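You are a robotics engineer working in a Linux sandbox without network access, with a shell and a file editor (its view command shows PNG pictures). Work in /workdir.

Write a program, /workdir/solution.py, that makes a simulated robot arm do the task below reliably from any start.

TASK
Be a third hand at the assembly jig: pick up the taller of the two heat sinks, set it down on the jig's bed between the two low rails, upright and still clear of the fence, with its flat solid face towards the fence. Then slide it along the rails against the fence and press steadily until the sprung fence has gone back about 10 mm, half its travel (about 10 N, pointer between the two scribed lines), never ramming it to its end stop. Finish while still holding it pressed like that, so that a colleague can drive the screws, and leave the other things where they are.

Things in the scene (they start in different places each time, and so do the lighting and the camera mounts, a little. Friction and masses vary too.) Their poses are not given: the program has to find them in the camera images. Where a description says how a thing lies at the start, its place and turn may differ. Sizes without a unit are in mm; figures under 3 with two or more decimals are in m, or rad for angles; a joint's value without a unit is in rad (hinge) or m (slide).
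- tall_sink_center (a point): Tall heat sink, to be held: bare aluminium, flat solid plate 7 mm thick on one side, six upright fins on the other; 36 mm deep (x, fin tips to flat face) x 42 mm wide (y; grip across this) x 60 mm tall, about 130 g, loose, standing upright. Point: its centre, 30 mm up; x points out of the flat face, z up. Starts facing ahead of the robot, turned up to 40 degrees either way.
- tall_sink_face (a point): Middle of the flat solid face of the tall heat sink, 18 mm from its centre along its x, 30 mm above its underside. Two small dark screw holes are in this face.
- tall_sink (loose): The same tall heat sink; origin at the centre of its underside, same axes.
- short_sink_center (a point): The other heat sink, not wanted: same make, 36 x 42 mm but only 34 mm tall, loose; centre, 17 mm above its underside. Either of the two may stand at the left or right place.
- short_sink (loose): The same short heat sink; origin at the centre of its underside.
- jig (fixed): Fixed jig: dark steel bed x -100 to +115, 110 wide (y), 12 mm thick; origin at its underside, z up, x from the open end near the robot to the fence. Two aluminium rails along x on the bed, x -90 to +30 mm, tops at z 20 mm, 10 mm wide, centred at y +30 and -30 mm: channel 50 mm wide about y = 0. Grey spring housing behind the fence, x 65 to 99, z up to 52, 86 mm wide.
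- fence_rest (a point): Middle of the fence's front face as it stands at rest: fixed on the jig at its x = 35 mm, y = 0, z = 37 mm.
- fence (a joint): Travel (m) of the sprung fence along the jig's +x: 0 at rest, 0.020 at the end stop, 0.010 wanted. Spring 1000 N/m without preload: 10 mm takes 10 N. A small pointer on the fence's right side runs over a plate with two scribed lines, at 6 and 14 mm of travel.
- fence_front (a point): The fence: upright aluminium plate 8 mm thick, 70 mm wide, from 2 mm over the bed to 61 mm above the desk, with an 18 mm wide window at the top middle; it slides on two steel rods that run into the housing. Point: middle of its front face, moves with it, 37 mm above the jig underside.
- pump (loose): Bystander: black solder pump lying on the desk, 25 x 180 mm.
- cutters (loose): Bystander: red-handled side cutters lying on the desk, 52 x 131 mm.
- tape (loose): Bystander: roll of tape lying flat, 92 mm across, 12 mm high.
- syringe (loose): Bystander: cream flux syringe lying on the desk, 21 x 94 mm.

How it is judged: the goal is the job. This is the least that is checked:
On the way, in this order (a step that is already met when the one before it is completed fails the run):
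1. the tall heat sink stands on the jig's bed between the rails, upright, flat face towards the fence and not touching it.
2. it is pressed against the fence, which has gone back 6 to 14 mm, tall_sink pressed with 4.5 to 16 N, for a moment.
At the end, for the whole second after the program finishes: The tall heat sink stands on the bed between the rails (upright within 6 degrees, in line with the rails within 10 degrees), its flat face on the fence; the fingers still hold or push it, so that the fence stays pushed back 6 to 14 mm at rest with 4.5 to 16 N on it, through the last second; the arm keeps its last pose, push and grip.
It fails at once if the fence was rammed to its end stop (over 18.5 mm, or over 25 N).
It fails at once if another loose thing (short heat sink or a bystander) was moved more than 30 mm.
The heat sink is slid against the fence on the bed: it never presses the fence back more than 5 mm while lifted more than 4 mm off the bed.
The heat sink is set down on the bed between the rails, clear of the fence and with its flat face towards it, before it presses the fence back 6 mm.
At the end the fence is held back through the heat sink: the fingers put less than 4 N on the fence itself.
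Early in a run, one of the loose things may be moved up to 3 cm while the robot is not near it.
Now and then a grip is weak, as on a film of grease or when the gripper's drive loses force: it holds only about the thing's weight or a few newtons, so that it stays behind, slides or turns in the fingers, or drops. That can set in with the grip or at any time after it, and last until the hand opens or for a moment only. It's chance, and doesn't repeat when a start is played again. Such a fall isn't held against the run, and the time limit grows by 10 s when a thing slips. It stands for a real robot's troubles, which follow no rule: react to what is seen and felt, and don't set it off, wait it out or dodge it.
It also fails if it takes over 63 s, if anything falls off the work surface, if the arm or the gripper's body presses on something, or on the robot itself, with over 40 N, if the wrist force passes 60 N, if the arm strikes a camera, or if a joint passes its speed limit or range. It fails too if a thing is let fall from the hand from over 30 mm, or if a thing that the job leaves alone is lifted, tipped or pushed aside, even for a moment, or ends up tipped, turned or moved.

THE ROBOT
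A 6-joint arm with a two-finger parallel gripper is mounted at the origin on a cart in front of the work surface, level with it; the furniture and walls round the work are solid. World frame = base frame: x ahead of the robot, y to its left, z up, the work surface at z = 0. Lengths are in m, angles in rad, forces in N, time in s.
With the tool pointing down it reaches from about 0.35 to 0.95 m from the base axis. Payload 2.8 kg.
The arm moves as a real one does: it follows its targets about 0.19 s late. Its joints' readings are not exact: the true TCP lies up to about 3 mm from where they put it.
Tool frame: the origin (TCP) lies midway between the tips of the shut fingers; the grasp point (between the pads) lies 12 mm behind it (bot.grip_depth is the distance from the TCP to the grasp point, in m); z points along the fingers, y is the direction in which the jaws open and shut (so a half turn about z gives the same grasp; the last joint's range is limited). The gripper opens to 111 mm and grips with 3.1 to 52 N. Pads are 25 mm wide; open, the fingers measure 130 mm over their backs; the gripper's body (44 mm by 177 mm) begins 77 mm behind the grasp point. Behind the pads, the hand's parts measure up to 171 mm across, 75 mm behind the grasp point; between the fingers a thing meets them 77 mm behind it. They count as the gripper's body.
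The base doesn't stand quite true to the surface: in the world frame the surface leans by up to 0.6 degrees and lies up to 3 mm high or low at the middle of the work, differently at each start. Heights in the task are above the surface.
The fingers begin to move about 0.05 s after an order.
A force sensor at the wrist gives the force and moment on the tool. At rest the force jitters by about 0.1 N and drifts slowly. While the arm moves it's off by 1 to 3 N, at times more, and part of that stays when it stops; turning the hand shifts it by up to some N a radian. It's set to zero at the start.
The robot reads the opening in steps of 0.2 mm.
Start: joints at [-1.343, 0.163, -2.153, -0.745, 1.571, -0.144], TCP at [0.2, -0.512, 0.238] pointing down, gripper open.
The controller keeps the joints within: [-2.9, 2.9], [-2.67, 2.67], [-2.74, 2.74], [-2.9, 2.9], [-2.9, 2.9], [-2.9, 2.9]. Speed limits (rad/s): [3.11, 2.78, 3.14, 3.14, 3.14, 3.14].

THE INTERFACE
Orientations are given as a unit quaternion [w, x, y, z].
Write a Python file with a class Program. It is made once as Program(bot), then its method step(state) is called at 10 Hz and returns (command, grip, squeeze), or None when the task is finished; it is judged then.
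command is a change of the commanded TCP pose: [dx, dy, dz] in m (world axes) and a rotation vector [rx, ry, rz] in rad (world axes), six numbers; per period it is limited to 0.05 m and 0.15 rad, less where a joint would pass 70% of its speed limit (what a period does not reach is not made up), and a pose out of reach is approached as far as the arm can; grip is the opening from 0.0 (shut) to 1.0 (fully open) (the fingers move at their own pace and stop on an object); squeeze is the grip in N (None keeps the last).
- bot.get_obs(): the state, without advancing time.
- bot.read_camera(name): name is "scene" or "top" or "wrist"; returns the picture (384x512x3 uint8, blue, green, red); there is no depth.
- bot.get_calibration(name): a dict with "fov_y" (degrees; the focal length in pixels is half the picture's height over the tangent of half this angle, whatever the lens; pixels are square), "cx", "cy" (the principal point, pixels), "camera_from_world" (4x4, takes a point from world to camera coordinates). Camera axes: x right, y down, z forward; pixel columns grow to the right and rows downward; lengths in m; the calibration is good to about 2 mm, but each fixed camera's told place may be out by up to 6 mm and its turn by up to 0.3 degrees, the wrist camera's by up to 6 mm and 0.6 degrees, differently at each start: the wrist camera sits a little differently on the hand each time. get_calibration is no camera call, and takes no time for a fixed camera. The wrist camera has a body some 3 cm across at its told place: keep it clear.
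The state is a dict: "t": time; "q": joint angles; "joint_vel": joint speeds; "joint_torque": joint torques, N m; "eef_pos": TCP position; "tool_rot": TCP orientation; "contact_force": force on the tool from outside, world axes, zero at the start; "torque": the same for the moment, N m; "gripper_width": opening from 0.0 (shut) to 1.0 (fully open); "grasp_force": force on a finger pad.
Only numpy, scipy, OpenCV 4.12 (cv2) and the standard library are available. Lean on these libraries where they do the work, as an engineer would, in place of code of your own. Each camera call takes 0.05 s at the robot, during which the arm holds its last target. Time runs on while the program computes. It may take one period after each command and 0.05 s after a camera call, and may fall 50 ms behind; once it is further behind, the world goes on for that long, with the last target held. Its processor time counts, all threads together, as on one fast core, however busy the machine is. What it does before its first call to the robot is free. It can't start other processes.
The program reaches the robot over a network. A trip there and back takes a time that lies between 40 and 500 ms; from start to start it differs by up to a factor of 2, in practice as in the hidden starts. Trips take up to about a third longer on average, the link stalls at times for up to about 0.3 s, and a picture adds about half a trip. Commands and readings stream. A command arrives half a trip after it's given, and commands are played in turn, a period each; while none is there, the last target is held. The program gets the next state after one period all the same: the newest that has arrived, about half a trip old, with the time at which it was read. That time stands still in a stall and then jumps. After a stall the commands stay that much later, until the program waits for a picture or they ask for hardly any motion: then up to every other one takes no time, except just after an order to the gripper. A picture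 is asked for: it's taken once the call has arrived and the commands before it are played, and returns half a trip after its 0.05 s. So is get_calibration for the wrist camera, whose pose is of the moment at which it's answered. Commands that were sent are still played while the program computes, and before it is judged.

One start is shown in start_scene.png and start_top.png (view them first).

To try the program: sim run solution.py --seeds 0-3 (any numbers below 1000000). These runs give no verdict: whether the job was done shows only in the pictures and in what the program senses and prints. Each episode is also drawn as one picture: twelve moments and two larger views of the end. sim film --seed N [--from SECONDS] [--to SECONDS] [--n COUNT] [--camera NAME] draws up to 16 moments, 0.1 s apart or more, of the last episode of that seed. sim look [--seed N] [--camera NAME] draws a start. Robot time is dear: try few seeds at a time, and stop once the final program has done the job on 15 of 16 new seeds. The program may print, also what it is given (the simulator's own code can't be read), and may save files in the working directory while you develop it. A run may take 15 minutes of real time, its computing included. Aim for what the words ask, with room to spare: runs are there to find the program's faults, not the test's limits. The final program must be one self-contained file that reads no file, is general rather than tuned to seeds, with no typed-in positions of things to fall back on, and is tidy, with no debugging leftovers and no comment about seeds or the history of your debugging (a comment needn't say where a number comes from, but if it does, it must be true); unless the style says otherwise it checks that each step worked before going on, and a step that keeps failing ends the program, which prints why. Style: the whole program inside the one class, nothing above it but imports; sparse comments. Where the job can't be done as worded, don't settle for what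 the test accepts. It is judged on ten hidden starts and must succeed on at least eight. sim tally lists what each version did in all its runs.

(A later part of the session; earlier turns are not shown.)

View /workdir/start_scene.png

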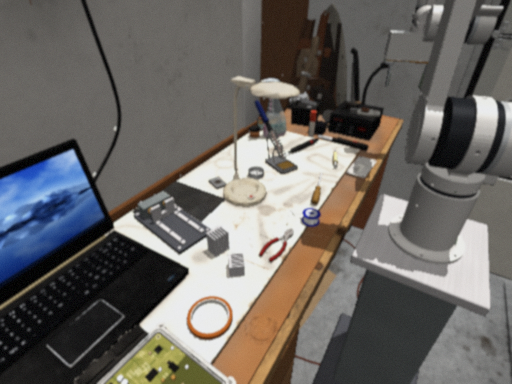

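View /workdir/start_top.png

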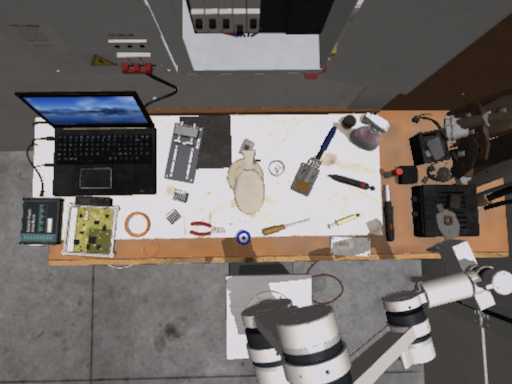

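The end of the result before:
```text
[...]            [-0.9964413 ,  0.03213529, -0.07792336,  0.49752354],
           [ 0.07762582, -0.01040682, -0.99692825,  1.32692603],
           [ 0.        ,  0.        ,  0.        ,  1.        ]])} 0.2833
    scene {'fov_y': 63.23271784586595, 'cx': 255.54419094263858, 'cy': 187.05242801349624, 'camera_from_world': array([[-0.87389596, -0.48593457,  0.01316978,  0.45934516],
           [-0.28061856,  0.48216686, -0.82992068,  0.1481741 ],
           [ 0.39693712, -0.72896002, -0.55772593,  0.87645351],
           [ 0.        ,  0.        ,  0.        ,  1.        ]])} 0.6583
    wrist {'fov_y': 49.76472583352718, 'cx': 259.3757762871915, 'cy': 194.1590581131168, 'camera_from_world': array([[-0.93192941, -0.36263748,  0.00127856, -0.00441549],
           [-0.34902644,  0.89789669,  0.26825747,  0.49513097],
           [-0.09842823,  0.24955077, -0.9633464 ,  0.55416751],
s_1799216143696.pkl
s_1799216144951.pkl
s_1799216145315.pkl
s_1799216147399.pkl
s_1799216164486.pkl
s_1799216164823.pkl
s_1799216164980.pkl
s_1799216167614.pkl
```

```bash
cd /workdir; cat > lib.py <<'E'
import numpy as np, cv2, pickle, glob
from scipy.spatial.transform import Rotation as Rot
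def Kof(c):
    f=192/np.tan(np.radians(c['fov_y'])/2); return np.array([[f,0,c['cx']],[0,f,c['cy']],[0,0,1]])
def proj(c,P):
    T=c['camera_from_world']; p=(np.asarray(P)@T[:3,:3].T+T[:3,3])@Kof(c).T; return p[...,:2]/p[...,2:]
def ray(c,uv):
    T=np.linalg.inv(c['camera_from_world']); return T[:3,3],T[:3,:3]@np.linalg.inv(Kof(c))@[uv[0],uv[1],1]
def ortho(img,c,x0,x1,y0,y1,res,z=0):
    X,Y=np.meshgrid(np.arange(x1,x0,-res),np.arange(y1,y0,-res),indexing='ij')
    uv=proj(c,np.stack([X,Y,0*X+z],-1)).astype(np.float32)
    return cv2.remap(img,uv[...,0],uv[...,1],cv2.INTER_CUBIC)
E
cat > a.py <<'E'
from lib import *
Ds=[pickle.load(open(f,'rb')) for f in sorted(glob.glob('d/s_*.pkl'))]
ims=[ortho(*D['top'],.3,.85,-.05,.55,.00125) for D in Ds]
ims=[i[:440,:480] for i in ims]
cv2.imwrite('pics/o.png',np.vstack([np.hstack(ims[:4]),np.hstack(ims[4:])]))
D=Ds[0];o=D['obs'];R=Rot.from_quat(o['tool_rot'],scalar_first=True).as_matrix()
T=np.eye(4);T[:3,:3]=R;T[:3,3]=o['eef_pos']
np.set_printoptions(precision=4,suppress=True)
print(R);print(np.linalg.inv(T)@np.linalg.inv(D['wrist'][1]['camera_from_world']))
for n in('top','scene'):print(np.linalg.inv(D[n][1]['camera_from_world'])[:3,3])
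cv2.imwrite('pics/o2.png',np.hstack([cv2.resize(D['scene'][0][50:300,100:350],None,fx=3.5,fy=3.5,interpolation=cv2.INTER_CUBIC),cv2.resize(D['top'][0][50:300,100:350],None,fx=3.5,fy=3.5,interpolation=cv2.INTER_CUBIC)]))
E
python3 a.py
```

View /workdir/pics/o.png

View /workdir/pics/o2.png

```text
[[ 0.3633 -0.9317 -0.0004]
 [-0.9317 -0.3633  0.0016]
 [-0.0016 -0.0002 -1.    ]]
[[-0.0007 -0.9638 -0.2667  0.0758]
 [ 1.     -0.0011  0.0012  0.0044]
 [-0.0015 -0.2667  0.9638 -0.1633]
 [ 0.      0.      0.      1.    ]]
[0.3689 0.055  1.389 ]
[0.0745 0.763  0.5896]
```

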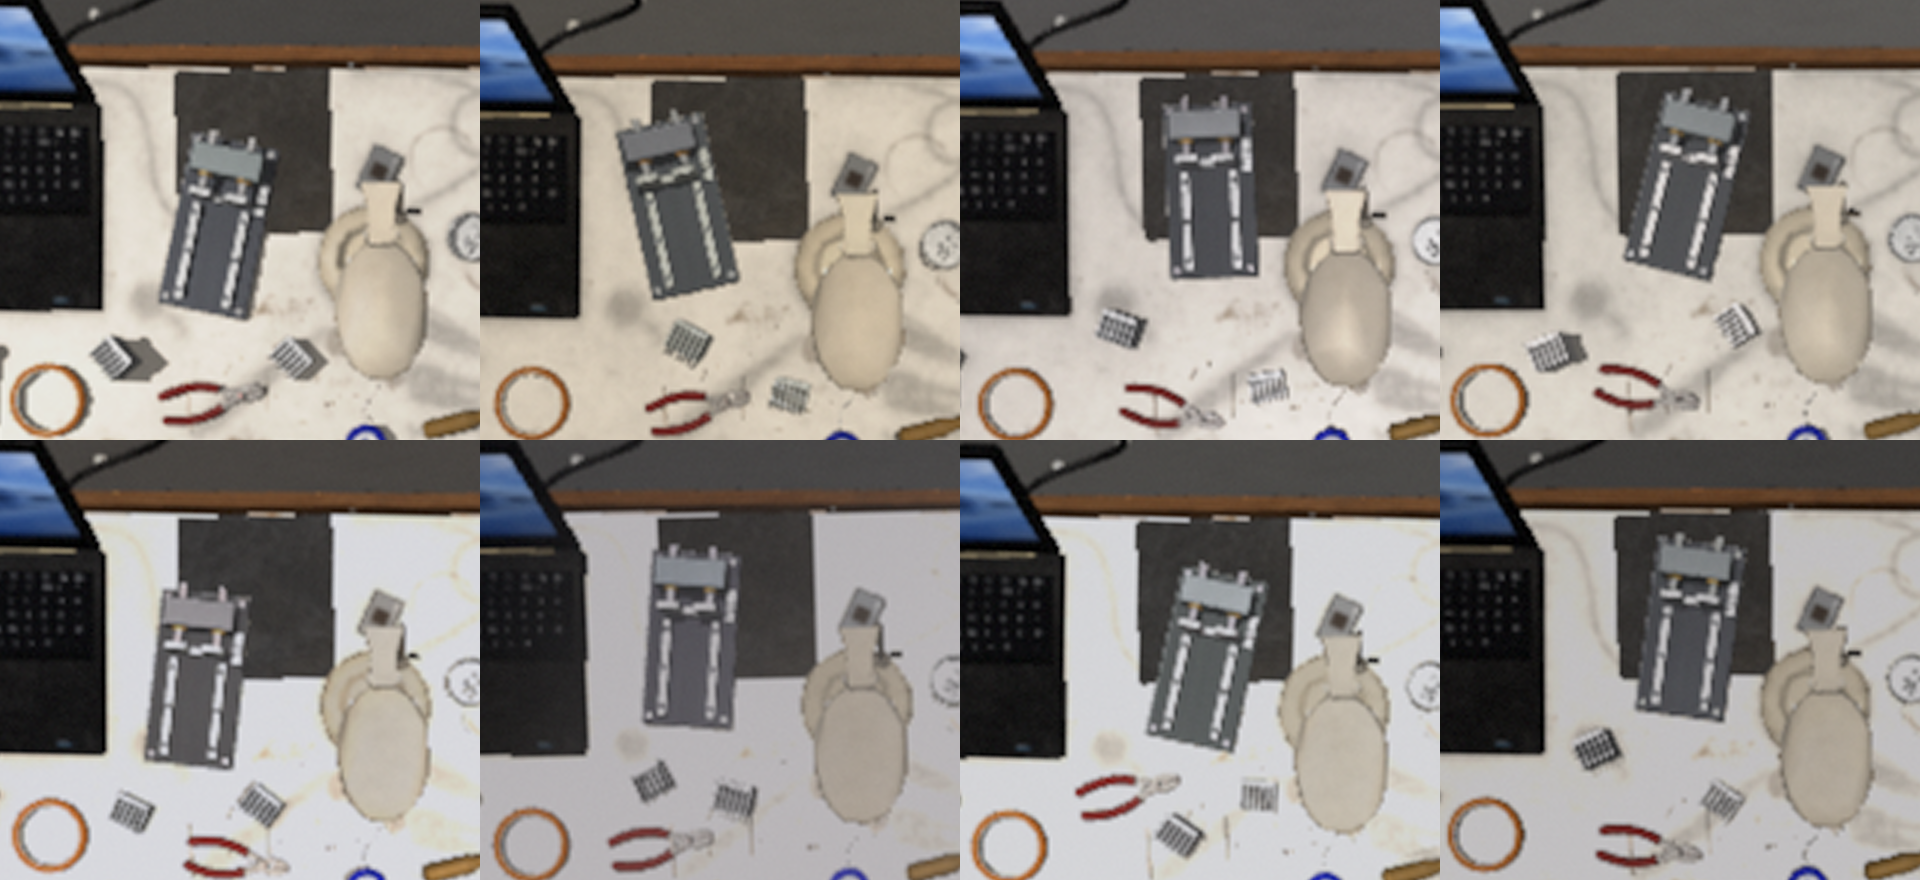

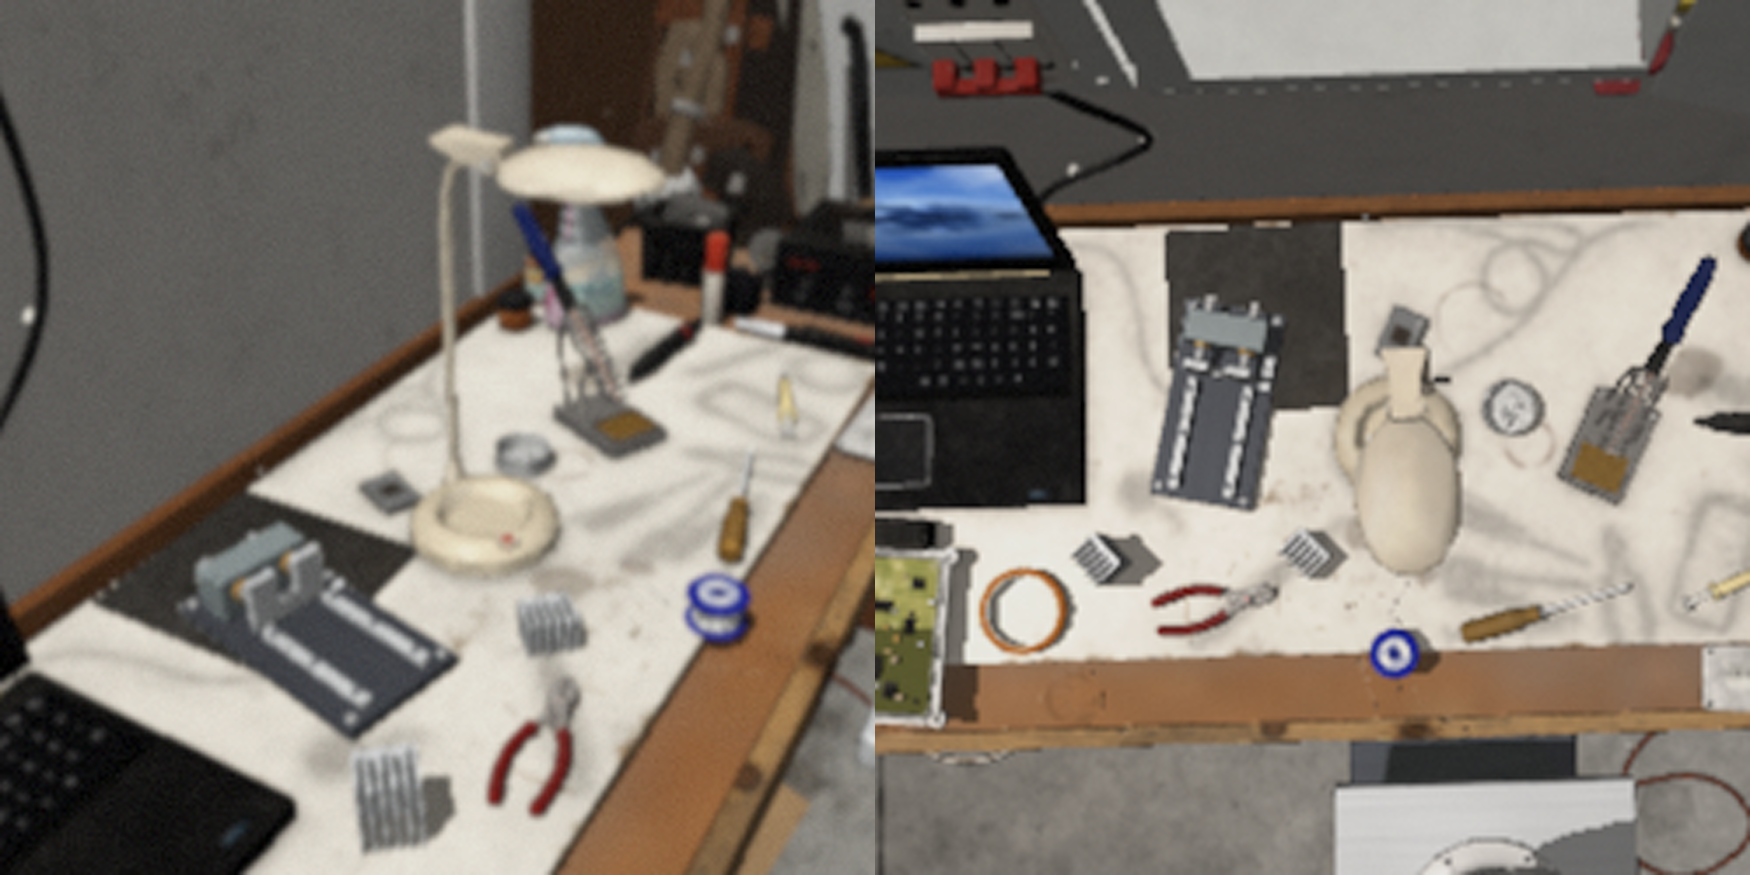

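```bash
cd /workdir; cat > a.py <<'E'
from lib import *
np.set_printoptions(precision=4,suppress=True)
Ds=[pickle.load(open(f,'rb')) for f in sorted(glob.glob('d/s_*.pkl'))]
D=Ds[0]
def tri(s,t):
    A=np.zeros((3,3));b=np.zeros(3)
    for c,uv in((D['scene'][1],(100+s[0]/3.5,50+s[1]/3.5)),(D['top'][1],(100+(t[0]-875)/3.5,50+t[1]/3.5))):
        o,d=ray(c,uv);d/=np.linalg.norm(d);M=np.eye(3)-np.outer(d,d);A+=M;b+=M@o
    return np.linalg.solve(A,b)
print('head',tri((580,172),(1408,495)));print('neck',tri((465,138),(1405,365)));print('iron',tri((520,205),(1710,260)))
print('base',tri((485,515),(1400,435)))
h=tri((580,172),(1408,495))[2]
for t in((1355,500),(1462,500),(1408,572),(1408,418)):
    o,d=ray(D['top'][1],(100+(t[0]-875)/3.5,50+t[1]/3.5));print(o+d*(h-o[2])/d[2])
E
python3 a.py; ls pics; 
```

```text
head [0.4365 0.0671 0.3341]
neck [0.54   0.0647 0.344 ]
iron [ 0.6607 -0.2247  0.1796]
base [0.5236 0.078  0.004 ]
[0.4357 0.1116 0.3341]
[0.4331 0.0241 0.3341]
[0.3757 0.07   0.3341]
[0.502  0.0663 0.3341]
look_1.png
look_2.png
look_3.png
look_4.png
o.png
o2.png
```

```bash
cd /workdir; cat > probe1.py <<'E'
import numpy as np, cv2, pickle, time
from scipy.spatial.transform import Rotation as Rot
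class Program:
    def __init__(s, bot):
        s.bot=bot; s.D={'log':[],'shots':[]}
        o=bot.get_obs(); s.p=o['eef_pos'].copy(); s.R=Rot.from_quat(o['tool_rot'],scalar_first=True)
        s.g=1.; s.gen=s.run()
    def step(s,st):
        s.st=st; s.D['log'].append((st,s.p.copy()))
        c=next(s.gen,None)
        if c is None:
            pickle.dump(s.D,open('/workdir/d/p1_%d.pkl'%(time.time()*1000),'wb')); return None
        return c,s.g,20
    def to(s,p,yaw):
        R=Rot.from_euler('z',yaw)*Rot.from_euler('x',np.pi)
        c=np.r_[p-s.p,(R*s.R.inv()).as_rotvec()]; s.p=p; s.R=R; return c
    def move(s,p,yaw,T,polar=False):
        y0=s.R.as_matrix(); y0=np.arctan2(y0[1,0],y0[0,0]); p0=s.p.copy(); p=np.array(p,float)
        pol=lambda p:np.array([np.hypot(p[0],p[1]),np.arctan2(p[1],p[0]),p[2]])
        n=int(T*10)
        for i in range(1,n+1):
            u=.5-.5*np.cos(np.pi*i/n)
            if polar:
                a=pol(p0)*(1-u)+pol(p)*u; q=np.array([a[0]*np.cos(a[1]),a[0]*np.sin(a[1]),a[2]])
            else: q=p0*(1-u)+p*u
            yield s.to(q,y0*(1-u)+yaw*u)
    def shot(s,names=('wrist',)):
        for i in range(6): yield np.zeros(6)
        for n in names: s.D['shots'].append((n,s.bot.read_camera(n),s.bot.get_calibration(n),s.st))
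        print(s.st['t'],s.st['eef_pos']-s.p,s.st['q'],s.st['contact_force'])
    def run(s):
        for n in('top','scene'): s.D[n]=(s.bot.read_camera(n),s.bot.get_calibration(n))
        yield from s.move([.2,-.47,.42],-1.2,1.0)
        yield from s.move([.42,.29,.42],0,2.6,True)
        yield from s.shot()
        yield from s.move([.43,.29,.28],0,1.)
        yield from s.shot(('wrist','scene','top'))
        yield from s.move([.41,.35,.14],0,1.)
        yield from s.shot()
        yield from s.move([.60,.28,.14],0,1.5)
        yield from s.shot(('wrist','scene','top'))
        s.g=.5
        yield from s.move([.57,.28,.09],0,1.)
        yield from s.shot()
E
sim run probe1.py --seeds 0-1
```

```text
seed 0: stopped at 10.58 s: the arm or the gripper's body pressed on something with over 40 N (arm forearm on desk_lamp_c23) (10.58 s)
  peaks (forces smoothed over 0.04 s; joint_speed as a share of its limit): {'wrist_N': 3.65, 'joint_speed': 0.32}
  printed:
    4.6167 [-0.00513853 -0.02031922  0.00104067] [ 0.41576112 -0.18769337 -1.9125148  -0.15605693  1.57083764  0.41672651] [-0.70000316 -0.52008549 -0.21606733]
    6.6167 [-0.00607943 -0.01957201  0.00176117] [ 0.4101515  -0.02621826 -2.20554238 -0.61140896  1.57002531  0.40937205] [-0.7605832   0.19237357  0.05903349]
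    9.0917 [-0.00486683 -0.02039806  0.00166875] [ 0.53119628  0.35109539 -2.33815612 -1.12162143  1.57000716  0.53192466] [-1.15158443 -0.56509541  0.15699453]
seed 1: stopped at 11.77 s: the arm or the gripper's body pressed on something with over 40 N (arm forearm on desk_lamp_c23) (11.77 s)
  peaks (forces smoothed over 0.04 s; joint_speed as a share of its limit): {'wrist_N': 4.11, 'joint_speed': 0.32}
  printed:
    4.7917 [-0.00490032 -0.02037231  0.00135234] [ 0.41549319 -0.18763647 -1.91190663 -0.15603479  1.57077786  0.41651205] [0.03518399 0.51088587 0.32741125]
    7.0333 [-0.0064732  -0.01917106  0.00200898] [ 0.41122686 -0.02690141 -2.20524476 -0.61030596  1.56998589  0.40954219] [0.66184493 0.54302383 0.07863886]
    9.9667 [-0.00462411 -0.02114322  0.00144716] [ 0.52973901  0.35100746 -2.33825624 -1.12057665  1.56994932  0.53133885] [-0.17991415  0.31583657 -0.5185119 ]
seed 0 drawn, picture: /workdir/pics/film_10_0.png
seed 1 drawn, picture: /workdir/pics/film_10_1.png
2 run
```

View /workdir/pics/film_10_0.png

```bash
cd /workdir; ls d pics
```

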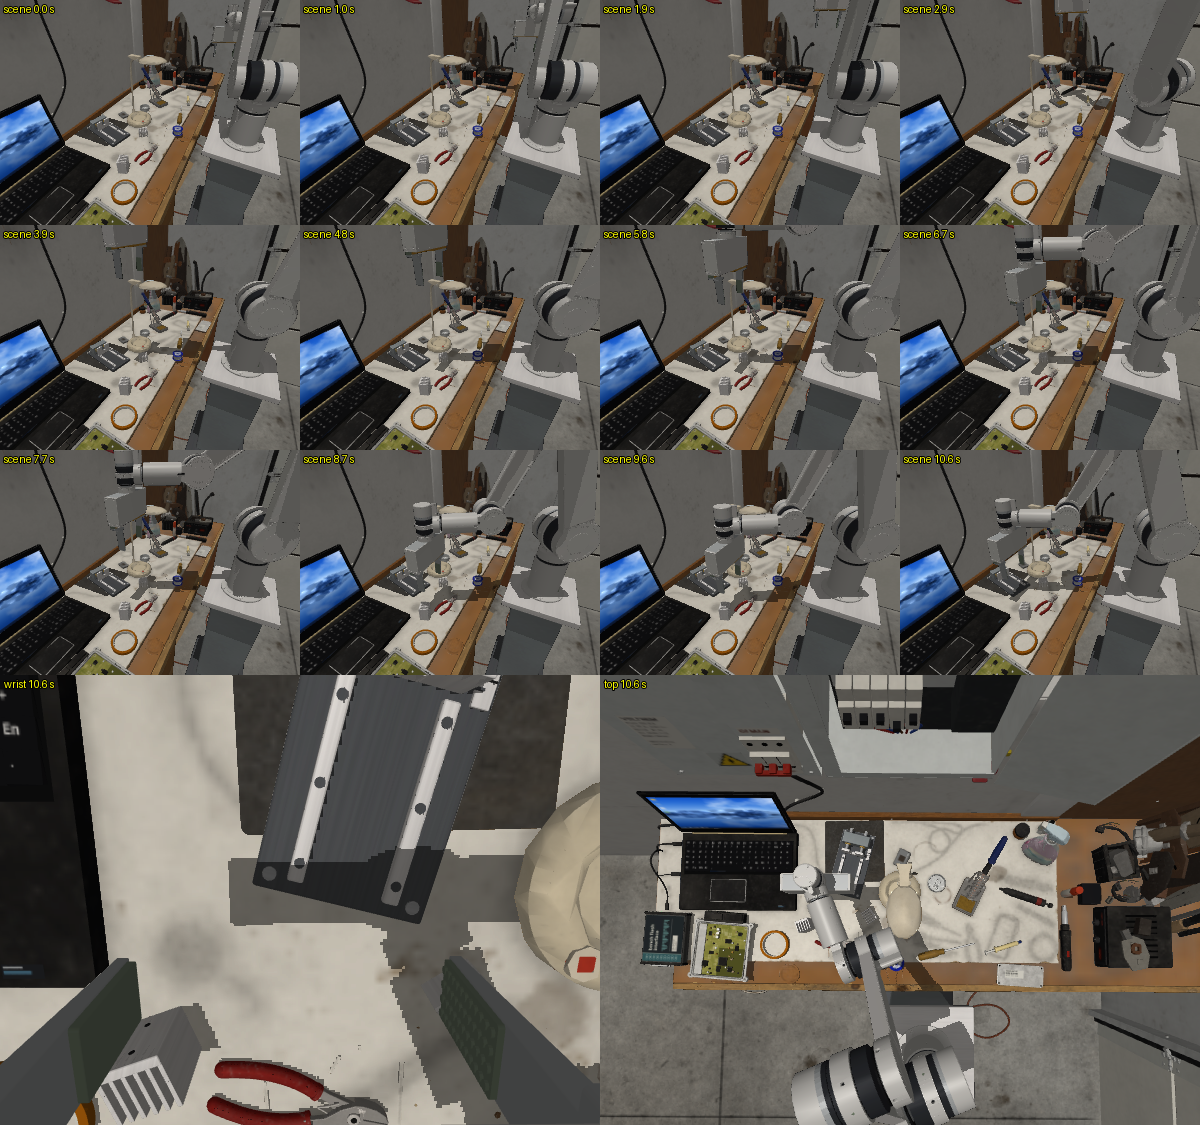

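```text
d:
s_1799216143696.pkl
s_1799216144951.pkl
s_1799216145315.pkl
s_1799216147399.pkl
s_1799216164486.pkl
s_1799216164823.pkl
s_1799216164980.pkl
s_1799216167614.pkl

pics:
film_10_0.png
film_10_1.png
look_1.png
look_2.png
look_3.png
look_4.png
o.png
o2.png
```

```bash
cd /workdir; cat > a.py <<'E'
from lib import *
from scipy.optimize import least_squares
Q=np.array([[-1.34343,0.16306,-2.15378,-0.74448],[0.41576,-0.18769,-1.91251,-0.15606],[0.41015,-0.02622,-2.20554,-0.61141],[0.5312,0.3511,-2.33816,-1.12162]])
P=np.array([(0.19969,-0.512,0.23787),(0.41486,0.26968,0.42104),(0.42392,0.27043,0.28176),(0.40513,0.3296,0.14167)])
r=P[:,0]*np.cos(Q[:,0])+P[:,1]*np.sin(Q[:,0]);l=-P[:,0]*np.sin(Q[:,0])+P[:,1]*np.cos(Q[:,0]);print(r,l)
def f(x):
    a=Q[:,1];b=a-Q[:,2]
    return np.r_[x[0]*np.sin(a)+x[1]*np.sin(b)+x[2]-r,x[0]*np.cos(a)+x[1]*np.cos(b)+x[3]-P[:,2]]
s=least_squares(f,[.4,.4,.1,0]);print(s.x,s.fun)
E
python3 a.py; sim film --seed 0 --from 9 --to 10.6 --n 4 --camera top;  sim film --seed 0 --from 10.5 --to 10.6 --n 1 --camera scene
```

```text
[0.54383548 0.48843771 0.49659363 0.51626794] [0.07913951 0.07915001 0.07896403 0.07895502]
[0.4156862  0.35031835 0.21979076 0.06619473] [ 7.03857951e-04 -3.86190829e-05 -2.67207546e-04 -3.98031058e-04
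  7.22313947e-04 -2.03633111e-04 -2.83809271e-04 -2.34871741e-04]
picture: /workdir/pics/part_0_0.png
picture: /workdir/pics/part_1_0.png
```

View /workdir/pics/part_0_0.png

View /workdir/pics/part_1_0.png

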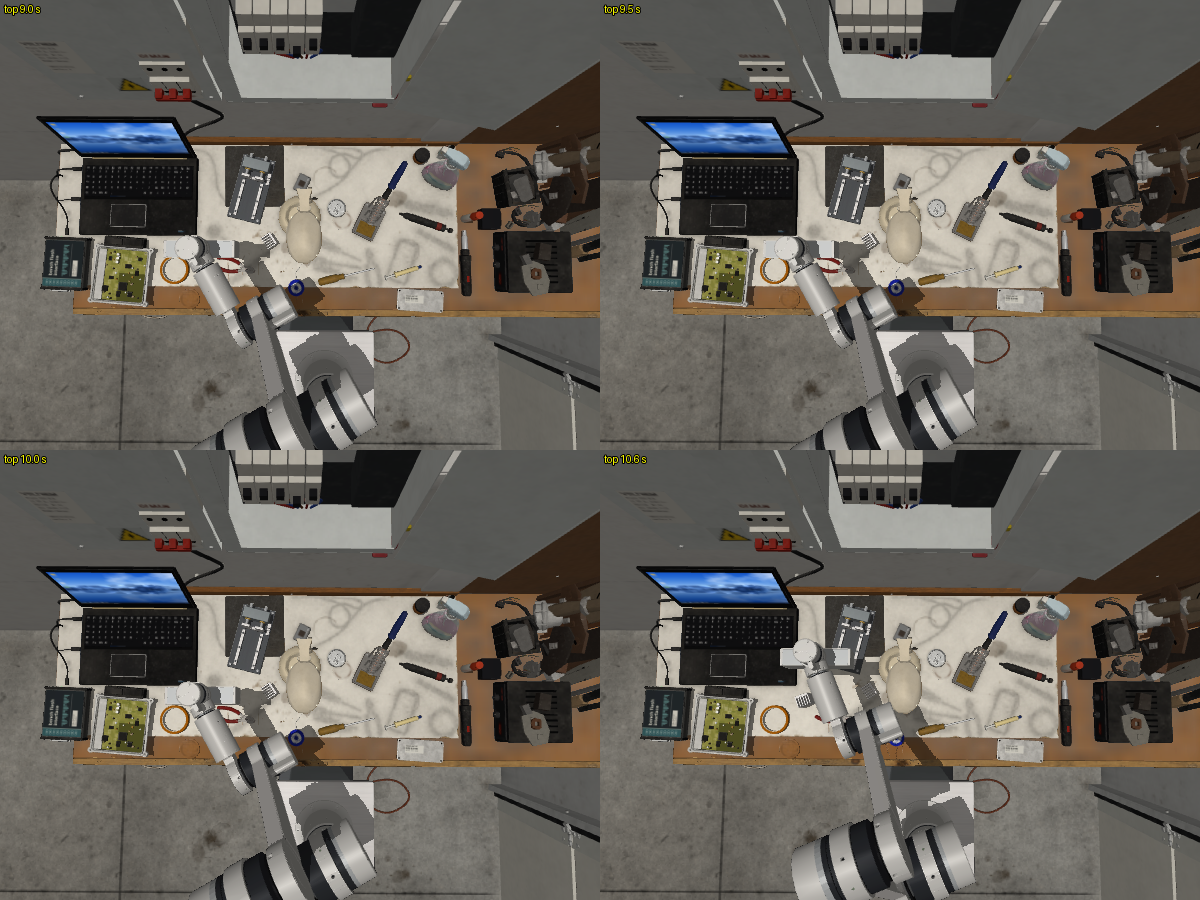

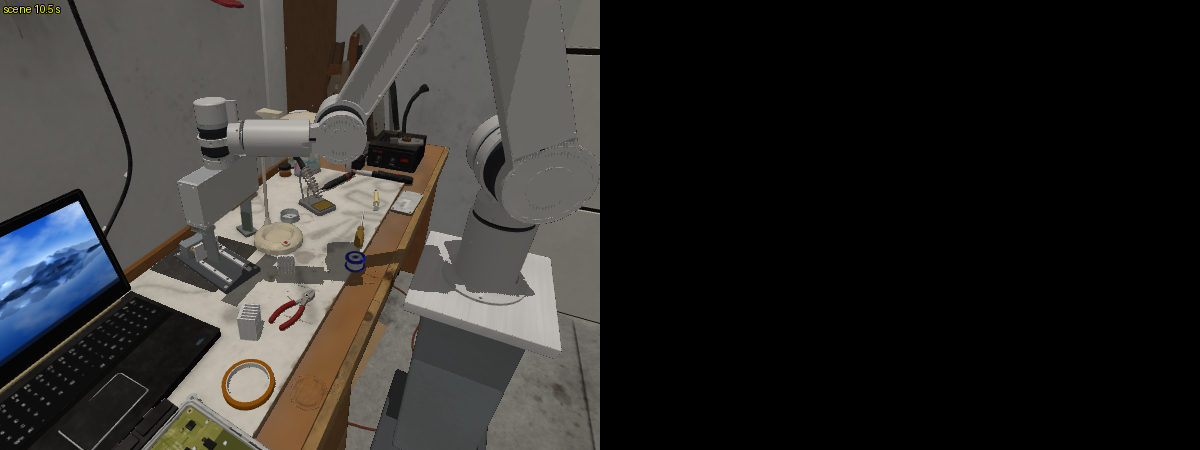

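```bash
cd /workdir; cat > probe1.py <<'E'
import numpy as np, cv2, pickle, time
from scipy.spatial.transform import Rotation as Rot
class Program:
    def __init__(s, bot):
        s.bot=bot; s.D={'log':[],'shots':[]}; s.fn='/workdir/d/p1_%d.pkl'%(time.time()*1000)
        o=bot.get_obs(); s.p=o['eef_pos'].copy(); s.R=Rot.from_quat(o['tool_rot'],scalar_first=True)
        m=s.R.as_matrix(); s.a=np.array([np.arctan2(m[1,0],m[0,0]),0])
        s.g=1.; s.gen=s.run()
    def step(s,st):
        s.st=st; s.D['log'].append((st,s.p.copy()))
        c=next(s.gen,None)
        if c is None: return None
        return c,s.g,20
    def to(s,p,a):
        R=Rot.from_euler('z',a[0])*Rot.from_euler('y',-a[1])*Rot.from_euler('x',np.pi)
        c=np.r_[p-s.p,(R*s.R.inv()).as_rotvec()]; s.p=p; s.R=R; s.a=a; return c
    def move(s,p,a,T,polar=False):
        a0=s.a; p0=s.p.copy(); p=np.array(p,float); a1=np.array(a,float)
        pol=lambda p:np.array([np.hypot(p[0],p[1]),np.arctan2(p[1],p[0]),p[2]])
        n=int(T*10)
        for i in range(1,n+1):
            u=.5-.5*np.cos(np.pi*i/n)
            if polar:
                a=pol(p0)*(1-u)+pol(p)*u; q=np.array([a[0]*np.cos(a[1]),a[0]*np.sin(a[1]),a[2]])
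            else: q=p0*(1-u)+p*u
            yield s.to(q,a0*(1-u)+a1*u)
    def shot(s,names=('wrist',)):
        for i in range(6): yield np.zeros(6)
        for n in names: s.D['shots'].append((n,s.bot.read_camera(n),s.bot.get_calibration(n),s.st))
        print(s.st['t'],s.st['eef_pos']-s.p,s.st['q'],s.st['contact_force'])
        pickle.dump(s.D,open(s.fn,'wb'))
    def run(s):
        for n in('top','scene'): s.D[n]=(s.bot.read_camera(n),s.bot.get_calibration(n))
        yield from s.move([.2,-.47,.42],[-1.2,0],1.0)
        yield from s.move([.44,.08,.42],[0,0],2.6,True)
        yield from s.shot()
        yield from s.move([.42,.29,.42],[0,0],1.2,True)
        yield from s.shot()
        yield from s.move([.44,.29,.25],[0,.3],1.2)
        yield from s.shot(('wrist','scene','top'))
        yield from s.move([.42,.33,.12],[0,.3],1.)
        yield from s.shot(('wrist','scene','top'))
        yield from s.move([.52,.30,.11],[0,.45],1.)
        yield from s.shot(('wrist','scene','top'))
        s.g=.4
        yield from s.move([.52,.30,.11],[0,.3],1.)
        yield from s.shot()
        s.g=0
        yield from s.move([.50,.30,.11],[0.3,.3],1.)
        yield from s.shot()
E
sim run probe1.py --seeds 0-1
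```

```text
seed 0: ran (20.13 s)
  peaks (forces smoothed over 0.04 s; joint_speed as a share of its limit): {'wrist_N': 1.0, 'joint_speed': 0.44}
  printed:
    4.6167 [ 0.00034793 -0.00069352  0.00081042] [ 3.56081028e-04 -3.11056830e-01 -1.99993807e+00 -1.19882815e-01
      1.57083805e+00  1.13774552e-03] [-0.74453026 -0.55391123 -0.27893796]
    6.825 [-0.00010661 -0.00110704  0.00047531] [ 0.4471411  -0.14892354 -1.88222872 -0.16303326  1.56990591  0.44803906] [-0.49683016 -0.07024764 -0.13718525]
    9.0 [ 7.85831881e-04 -1.42245183e-05  2.03834815e-03] [ 0.49360925  0.14987257 -2.41556168 -1.26434302  1.42966137  0.474722  ] [-0.65711451 -0.33360319  0.04328325]
    11.5167 [-0.00129015 -0.00146696  0.00043612] [ 0.58840831  0.61409353 -2.46530523 -1.75925998  1.40504925  0.56750264] [-0.88037633 -0.34365546 -0.6824089 ]
    13.9417 [ 1.21364833e-04 -5.90973793e-05  1.47189959e-03] [ 0.46711045  0.81379924 -2.3125646  -1.96545026  1.37309159  0.42567851] [-0.85311624 -0.04988662 -0.25504949]
    16.375 [-2.06933007e-05 -5.08034043e-04  1.16236568e-04] [ 0.43958312  0.69188335 -2.27969675 -1.67441153  1.44364462  0.42212305] [-0.94067037 -0.2997915  -0.35051323]
    18.375 [ 0.00029611 -0.00026855  0.00083207] [ 0.41774557  0.69722189 -2.34774108 -1.77398028  1.53562312  0.11265251] [-0.58409596 -0.28380504  0.01378829]
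seed 1: ran (22.68 s)
  peaks (forces smoothed over 0.04 s; joint_speed as a share of its limit): {'wrist_N': 1.01, 'joint_speed': 0.44}
  printed:
    4.7917 [ 0.0004724  -0.00081027  0.0010146 ] [ 1.23205165e-04 -3.11026395e-01 -1.99954796e+00 -1.19864967e-01
      1.57077674e+00  1.05567991e-03] [0.03336668 0.49272346 0.28828249]
    7.2417 [-0.00034997 -0.00129729  0.00025064] [ 0.44699009 -0.149282   -1.88274269 -0.16251046  1.56994759  0.44735697] [ 0.06150297  0.06041961 -0.42031326]
    9.6667 [0.00126337 0.00027216 0.00248102] [ 0.49361649  0.14974593 -2.41375968 -1.2626673   1.42975777  0.47464128] [0.39193029 0.52876033 0.29388756]
    12.55 [-0.00153869 -0.00169394  0.00026277] [ 0.58832294  0.61389794 -2.46589294 -1.75886162  1.40502479  0.5673215 ] [0.18584894 0.53751714 0.7124012 ]
    15.4417 [-0.00012706 -0.00013179  0.00128049] [ 0.46718165  0.81374101 -2.31305122 -1.96517225  1.37311051  0.42603768] [0.16993279 0.31214977 0.47052877]
    18.3917 [-4.70038356e-05 -5.52057797e-04  1.08674256e-04] [ 0.43965777  0.69213947 -2.27992032 -1.67518342  1.44332601  0.42210003] [ 0.47730442  0.19387715 -0.08489766]
    20.65 [ 0.00043955 -0.00026734  0.00101401] [ 0.41772791  0.69693415 -2.34753069 -1.7737938   1.53542089  0.11307298] [0.19767042 0.23954799 0.08253615]
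seed 0 drawn, picture: /workdir/pics/film_12_0.png
seed 1 drawn, picture: /workdir/pics/film_12_1.png
2 run
```

```bash
cd /workdir; cat > a.py <<'E'
from lib import *
for k,f in enumerate(sorted(glob.glob('d/p1_*.pkl'))):
    D=pickle.load(open(f,'rb'))
    ims=[s[1] for s in D['shots'] if s[0]=='wrist']; ims+= [0*ims[0]]*(9-len(ims))
    cv2.imwrite(f'pics/w{k}.png',np.vstack([np.hstack(ims[i:i+3]) for i in(0,3,6)]))
    ims=[s[1] for s in D['shots'] if s[0]=='scene']+[s[1] for s in D['shots'] if s[0]=='top']
    cv2.imwrite(f'pics/s{k}.png',np.vstack([np.hstack(ims[i:i+3]) for i in(0,3)]))
E
python3 a.py
```

View /workdir/pics/w0.png

View /workdir/pics/w1.png

View /workdir/pics/s0.png

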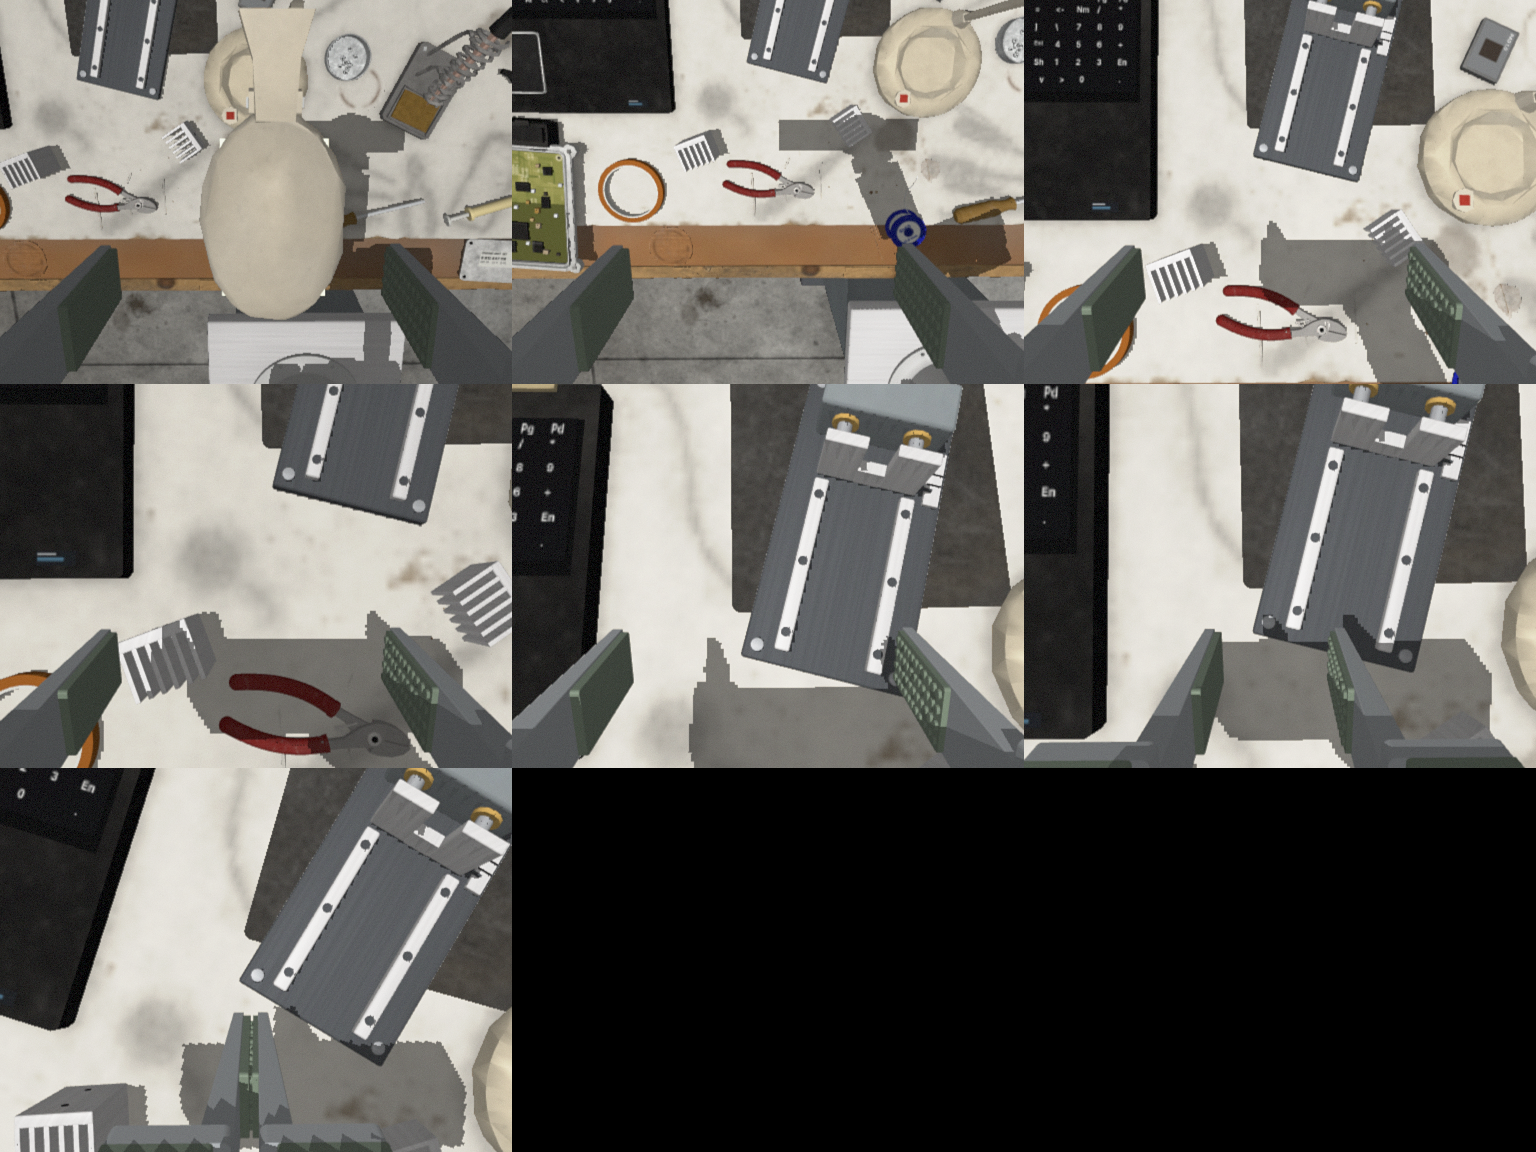

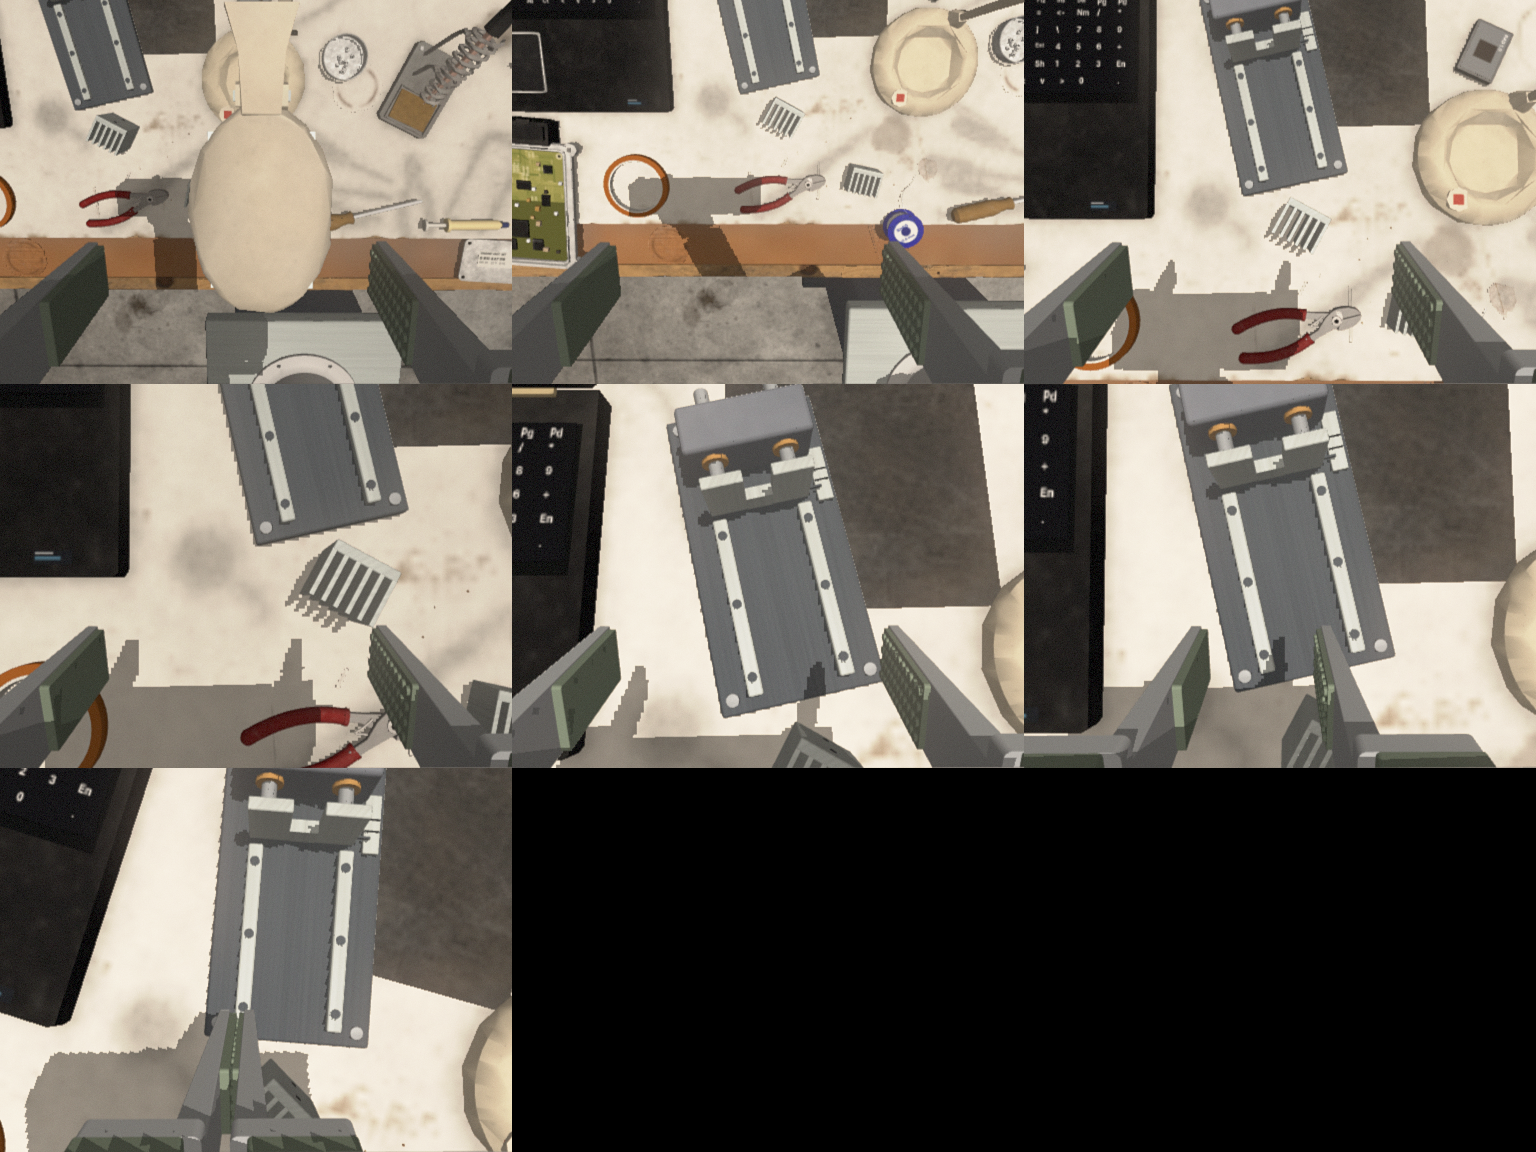

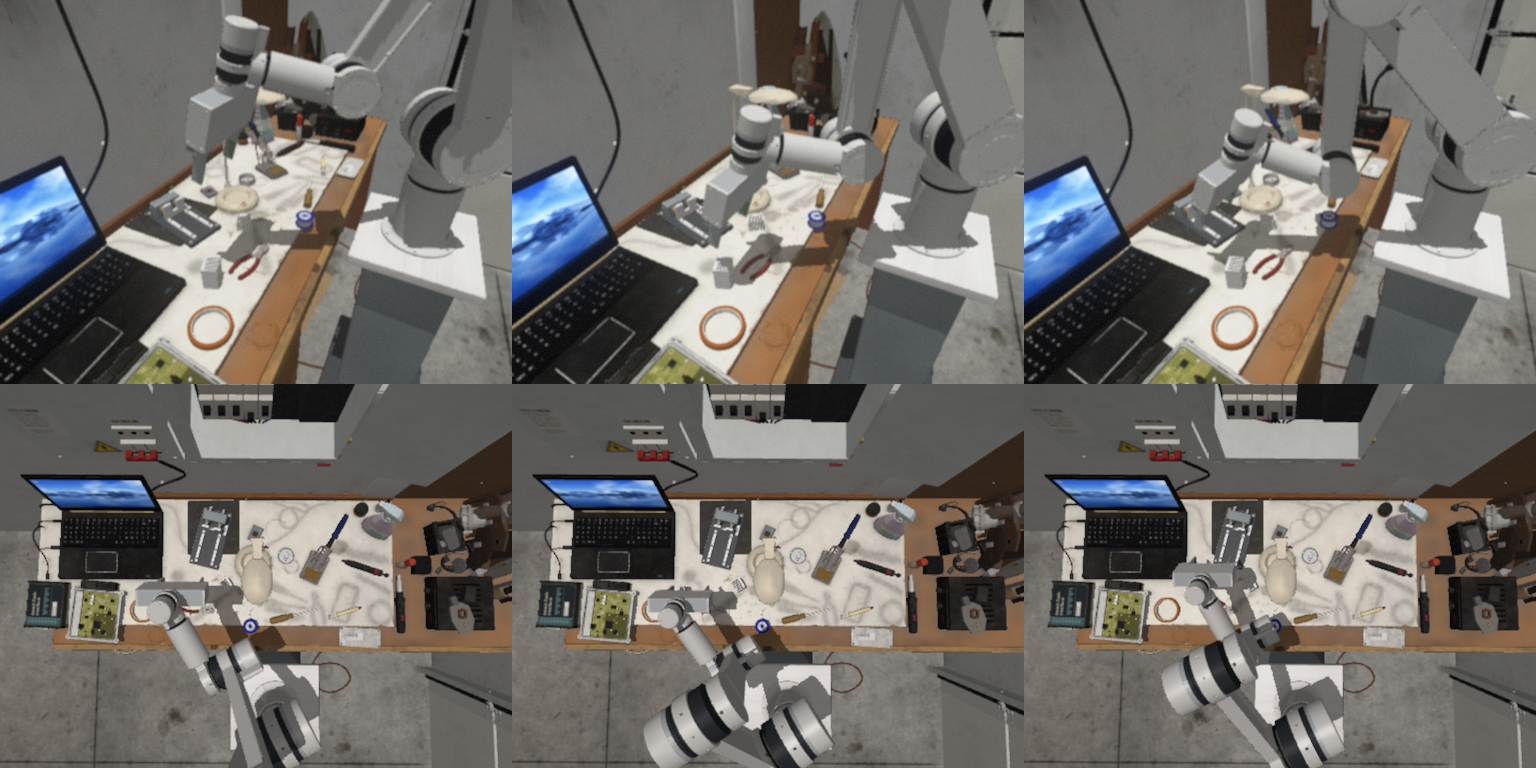

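```bash
cd /workdir; cat > kin.py <<'E'
from lib import *
from scipy.optimize import least_squares
np.set_printoptions(precision=4,suppress=True,linewidth=150)
def Rz(a):return Rot.from_euler('z',a).as_matrix()
def Ry(a):return Rot.from_euler('y',a).as_matrix()
def Rx(a):return Rot.from_euler('x',a).as_matrix()
def fk(q,x,full=False):
    h,L1,L2,lat,d5,d6=x
    R1=Rz(q[0]);S=np.array([0,0,h]);a=q[1];b=a-q[2];c=b+q[3]
    E=S+R1@Ry(a)@[0,0,L1];W=E+R1@Ry(b)@[0,0,L2];R4=R1@Ry(c)
    C=W+R1@[0,lat,0]+R4@[0,0,d5]
    R5=R4@Rz(SG*(q[4]-np.pi/2));ax=R5@[1,0,0]
    P=C+d6*ax
    return (R1,S,E,W,C,ax,P) if full else P
SG=1
X=None
if __name__=='__main__':
    D=pickle.load(open(sorted(glob.glob('d/p1_*.pkl'))[0],'rb'))
    L=[l[0] for l in D['log']][::3]
    for SG in(1,-1):
        s=least_squares(lambda x:np.concatenate([fk(l['q'],x)-l['eef_pos'] for l in L]),[.3,.41,.35,.08,.2,.22]);print(SG,s.x,abs(s.fun).max())
E
python3 kin.py
```

```text
1 [0.2974 0.4162 0.3506 0.0791 0.2192 0.2319] 3.3862634918335743e-11
-1 [-0.0562  0.4867  0.3261  0.0655  0.2625 -0.0453] 0.0393614035122537
```

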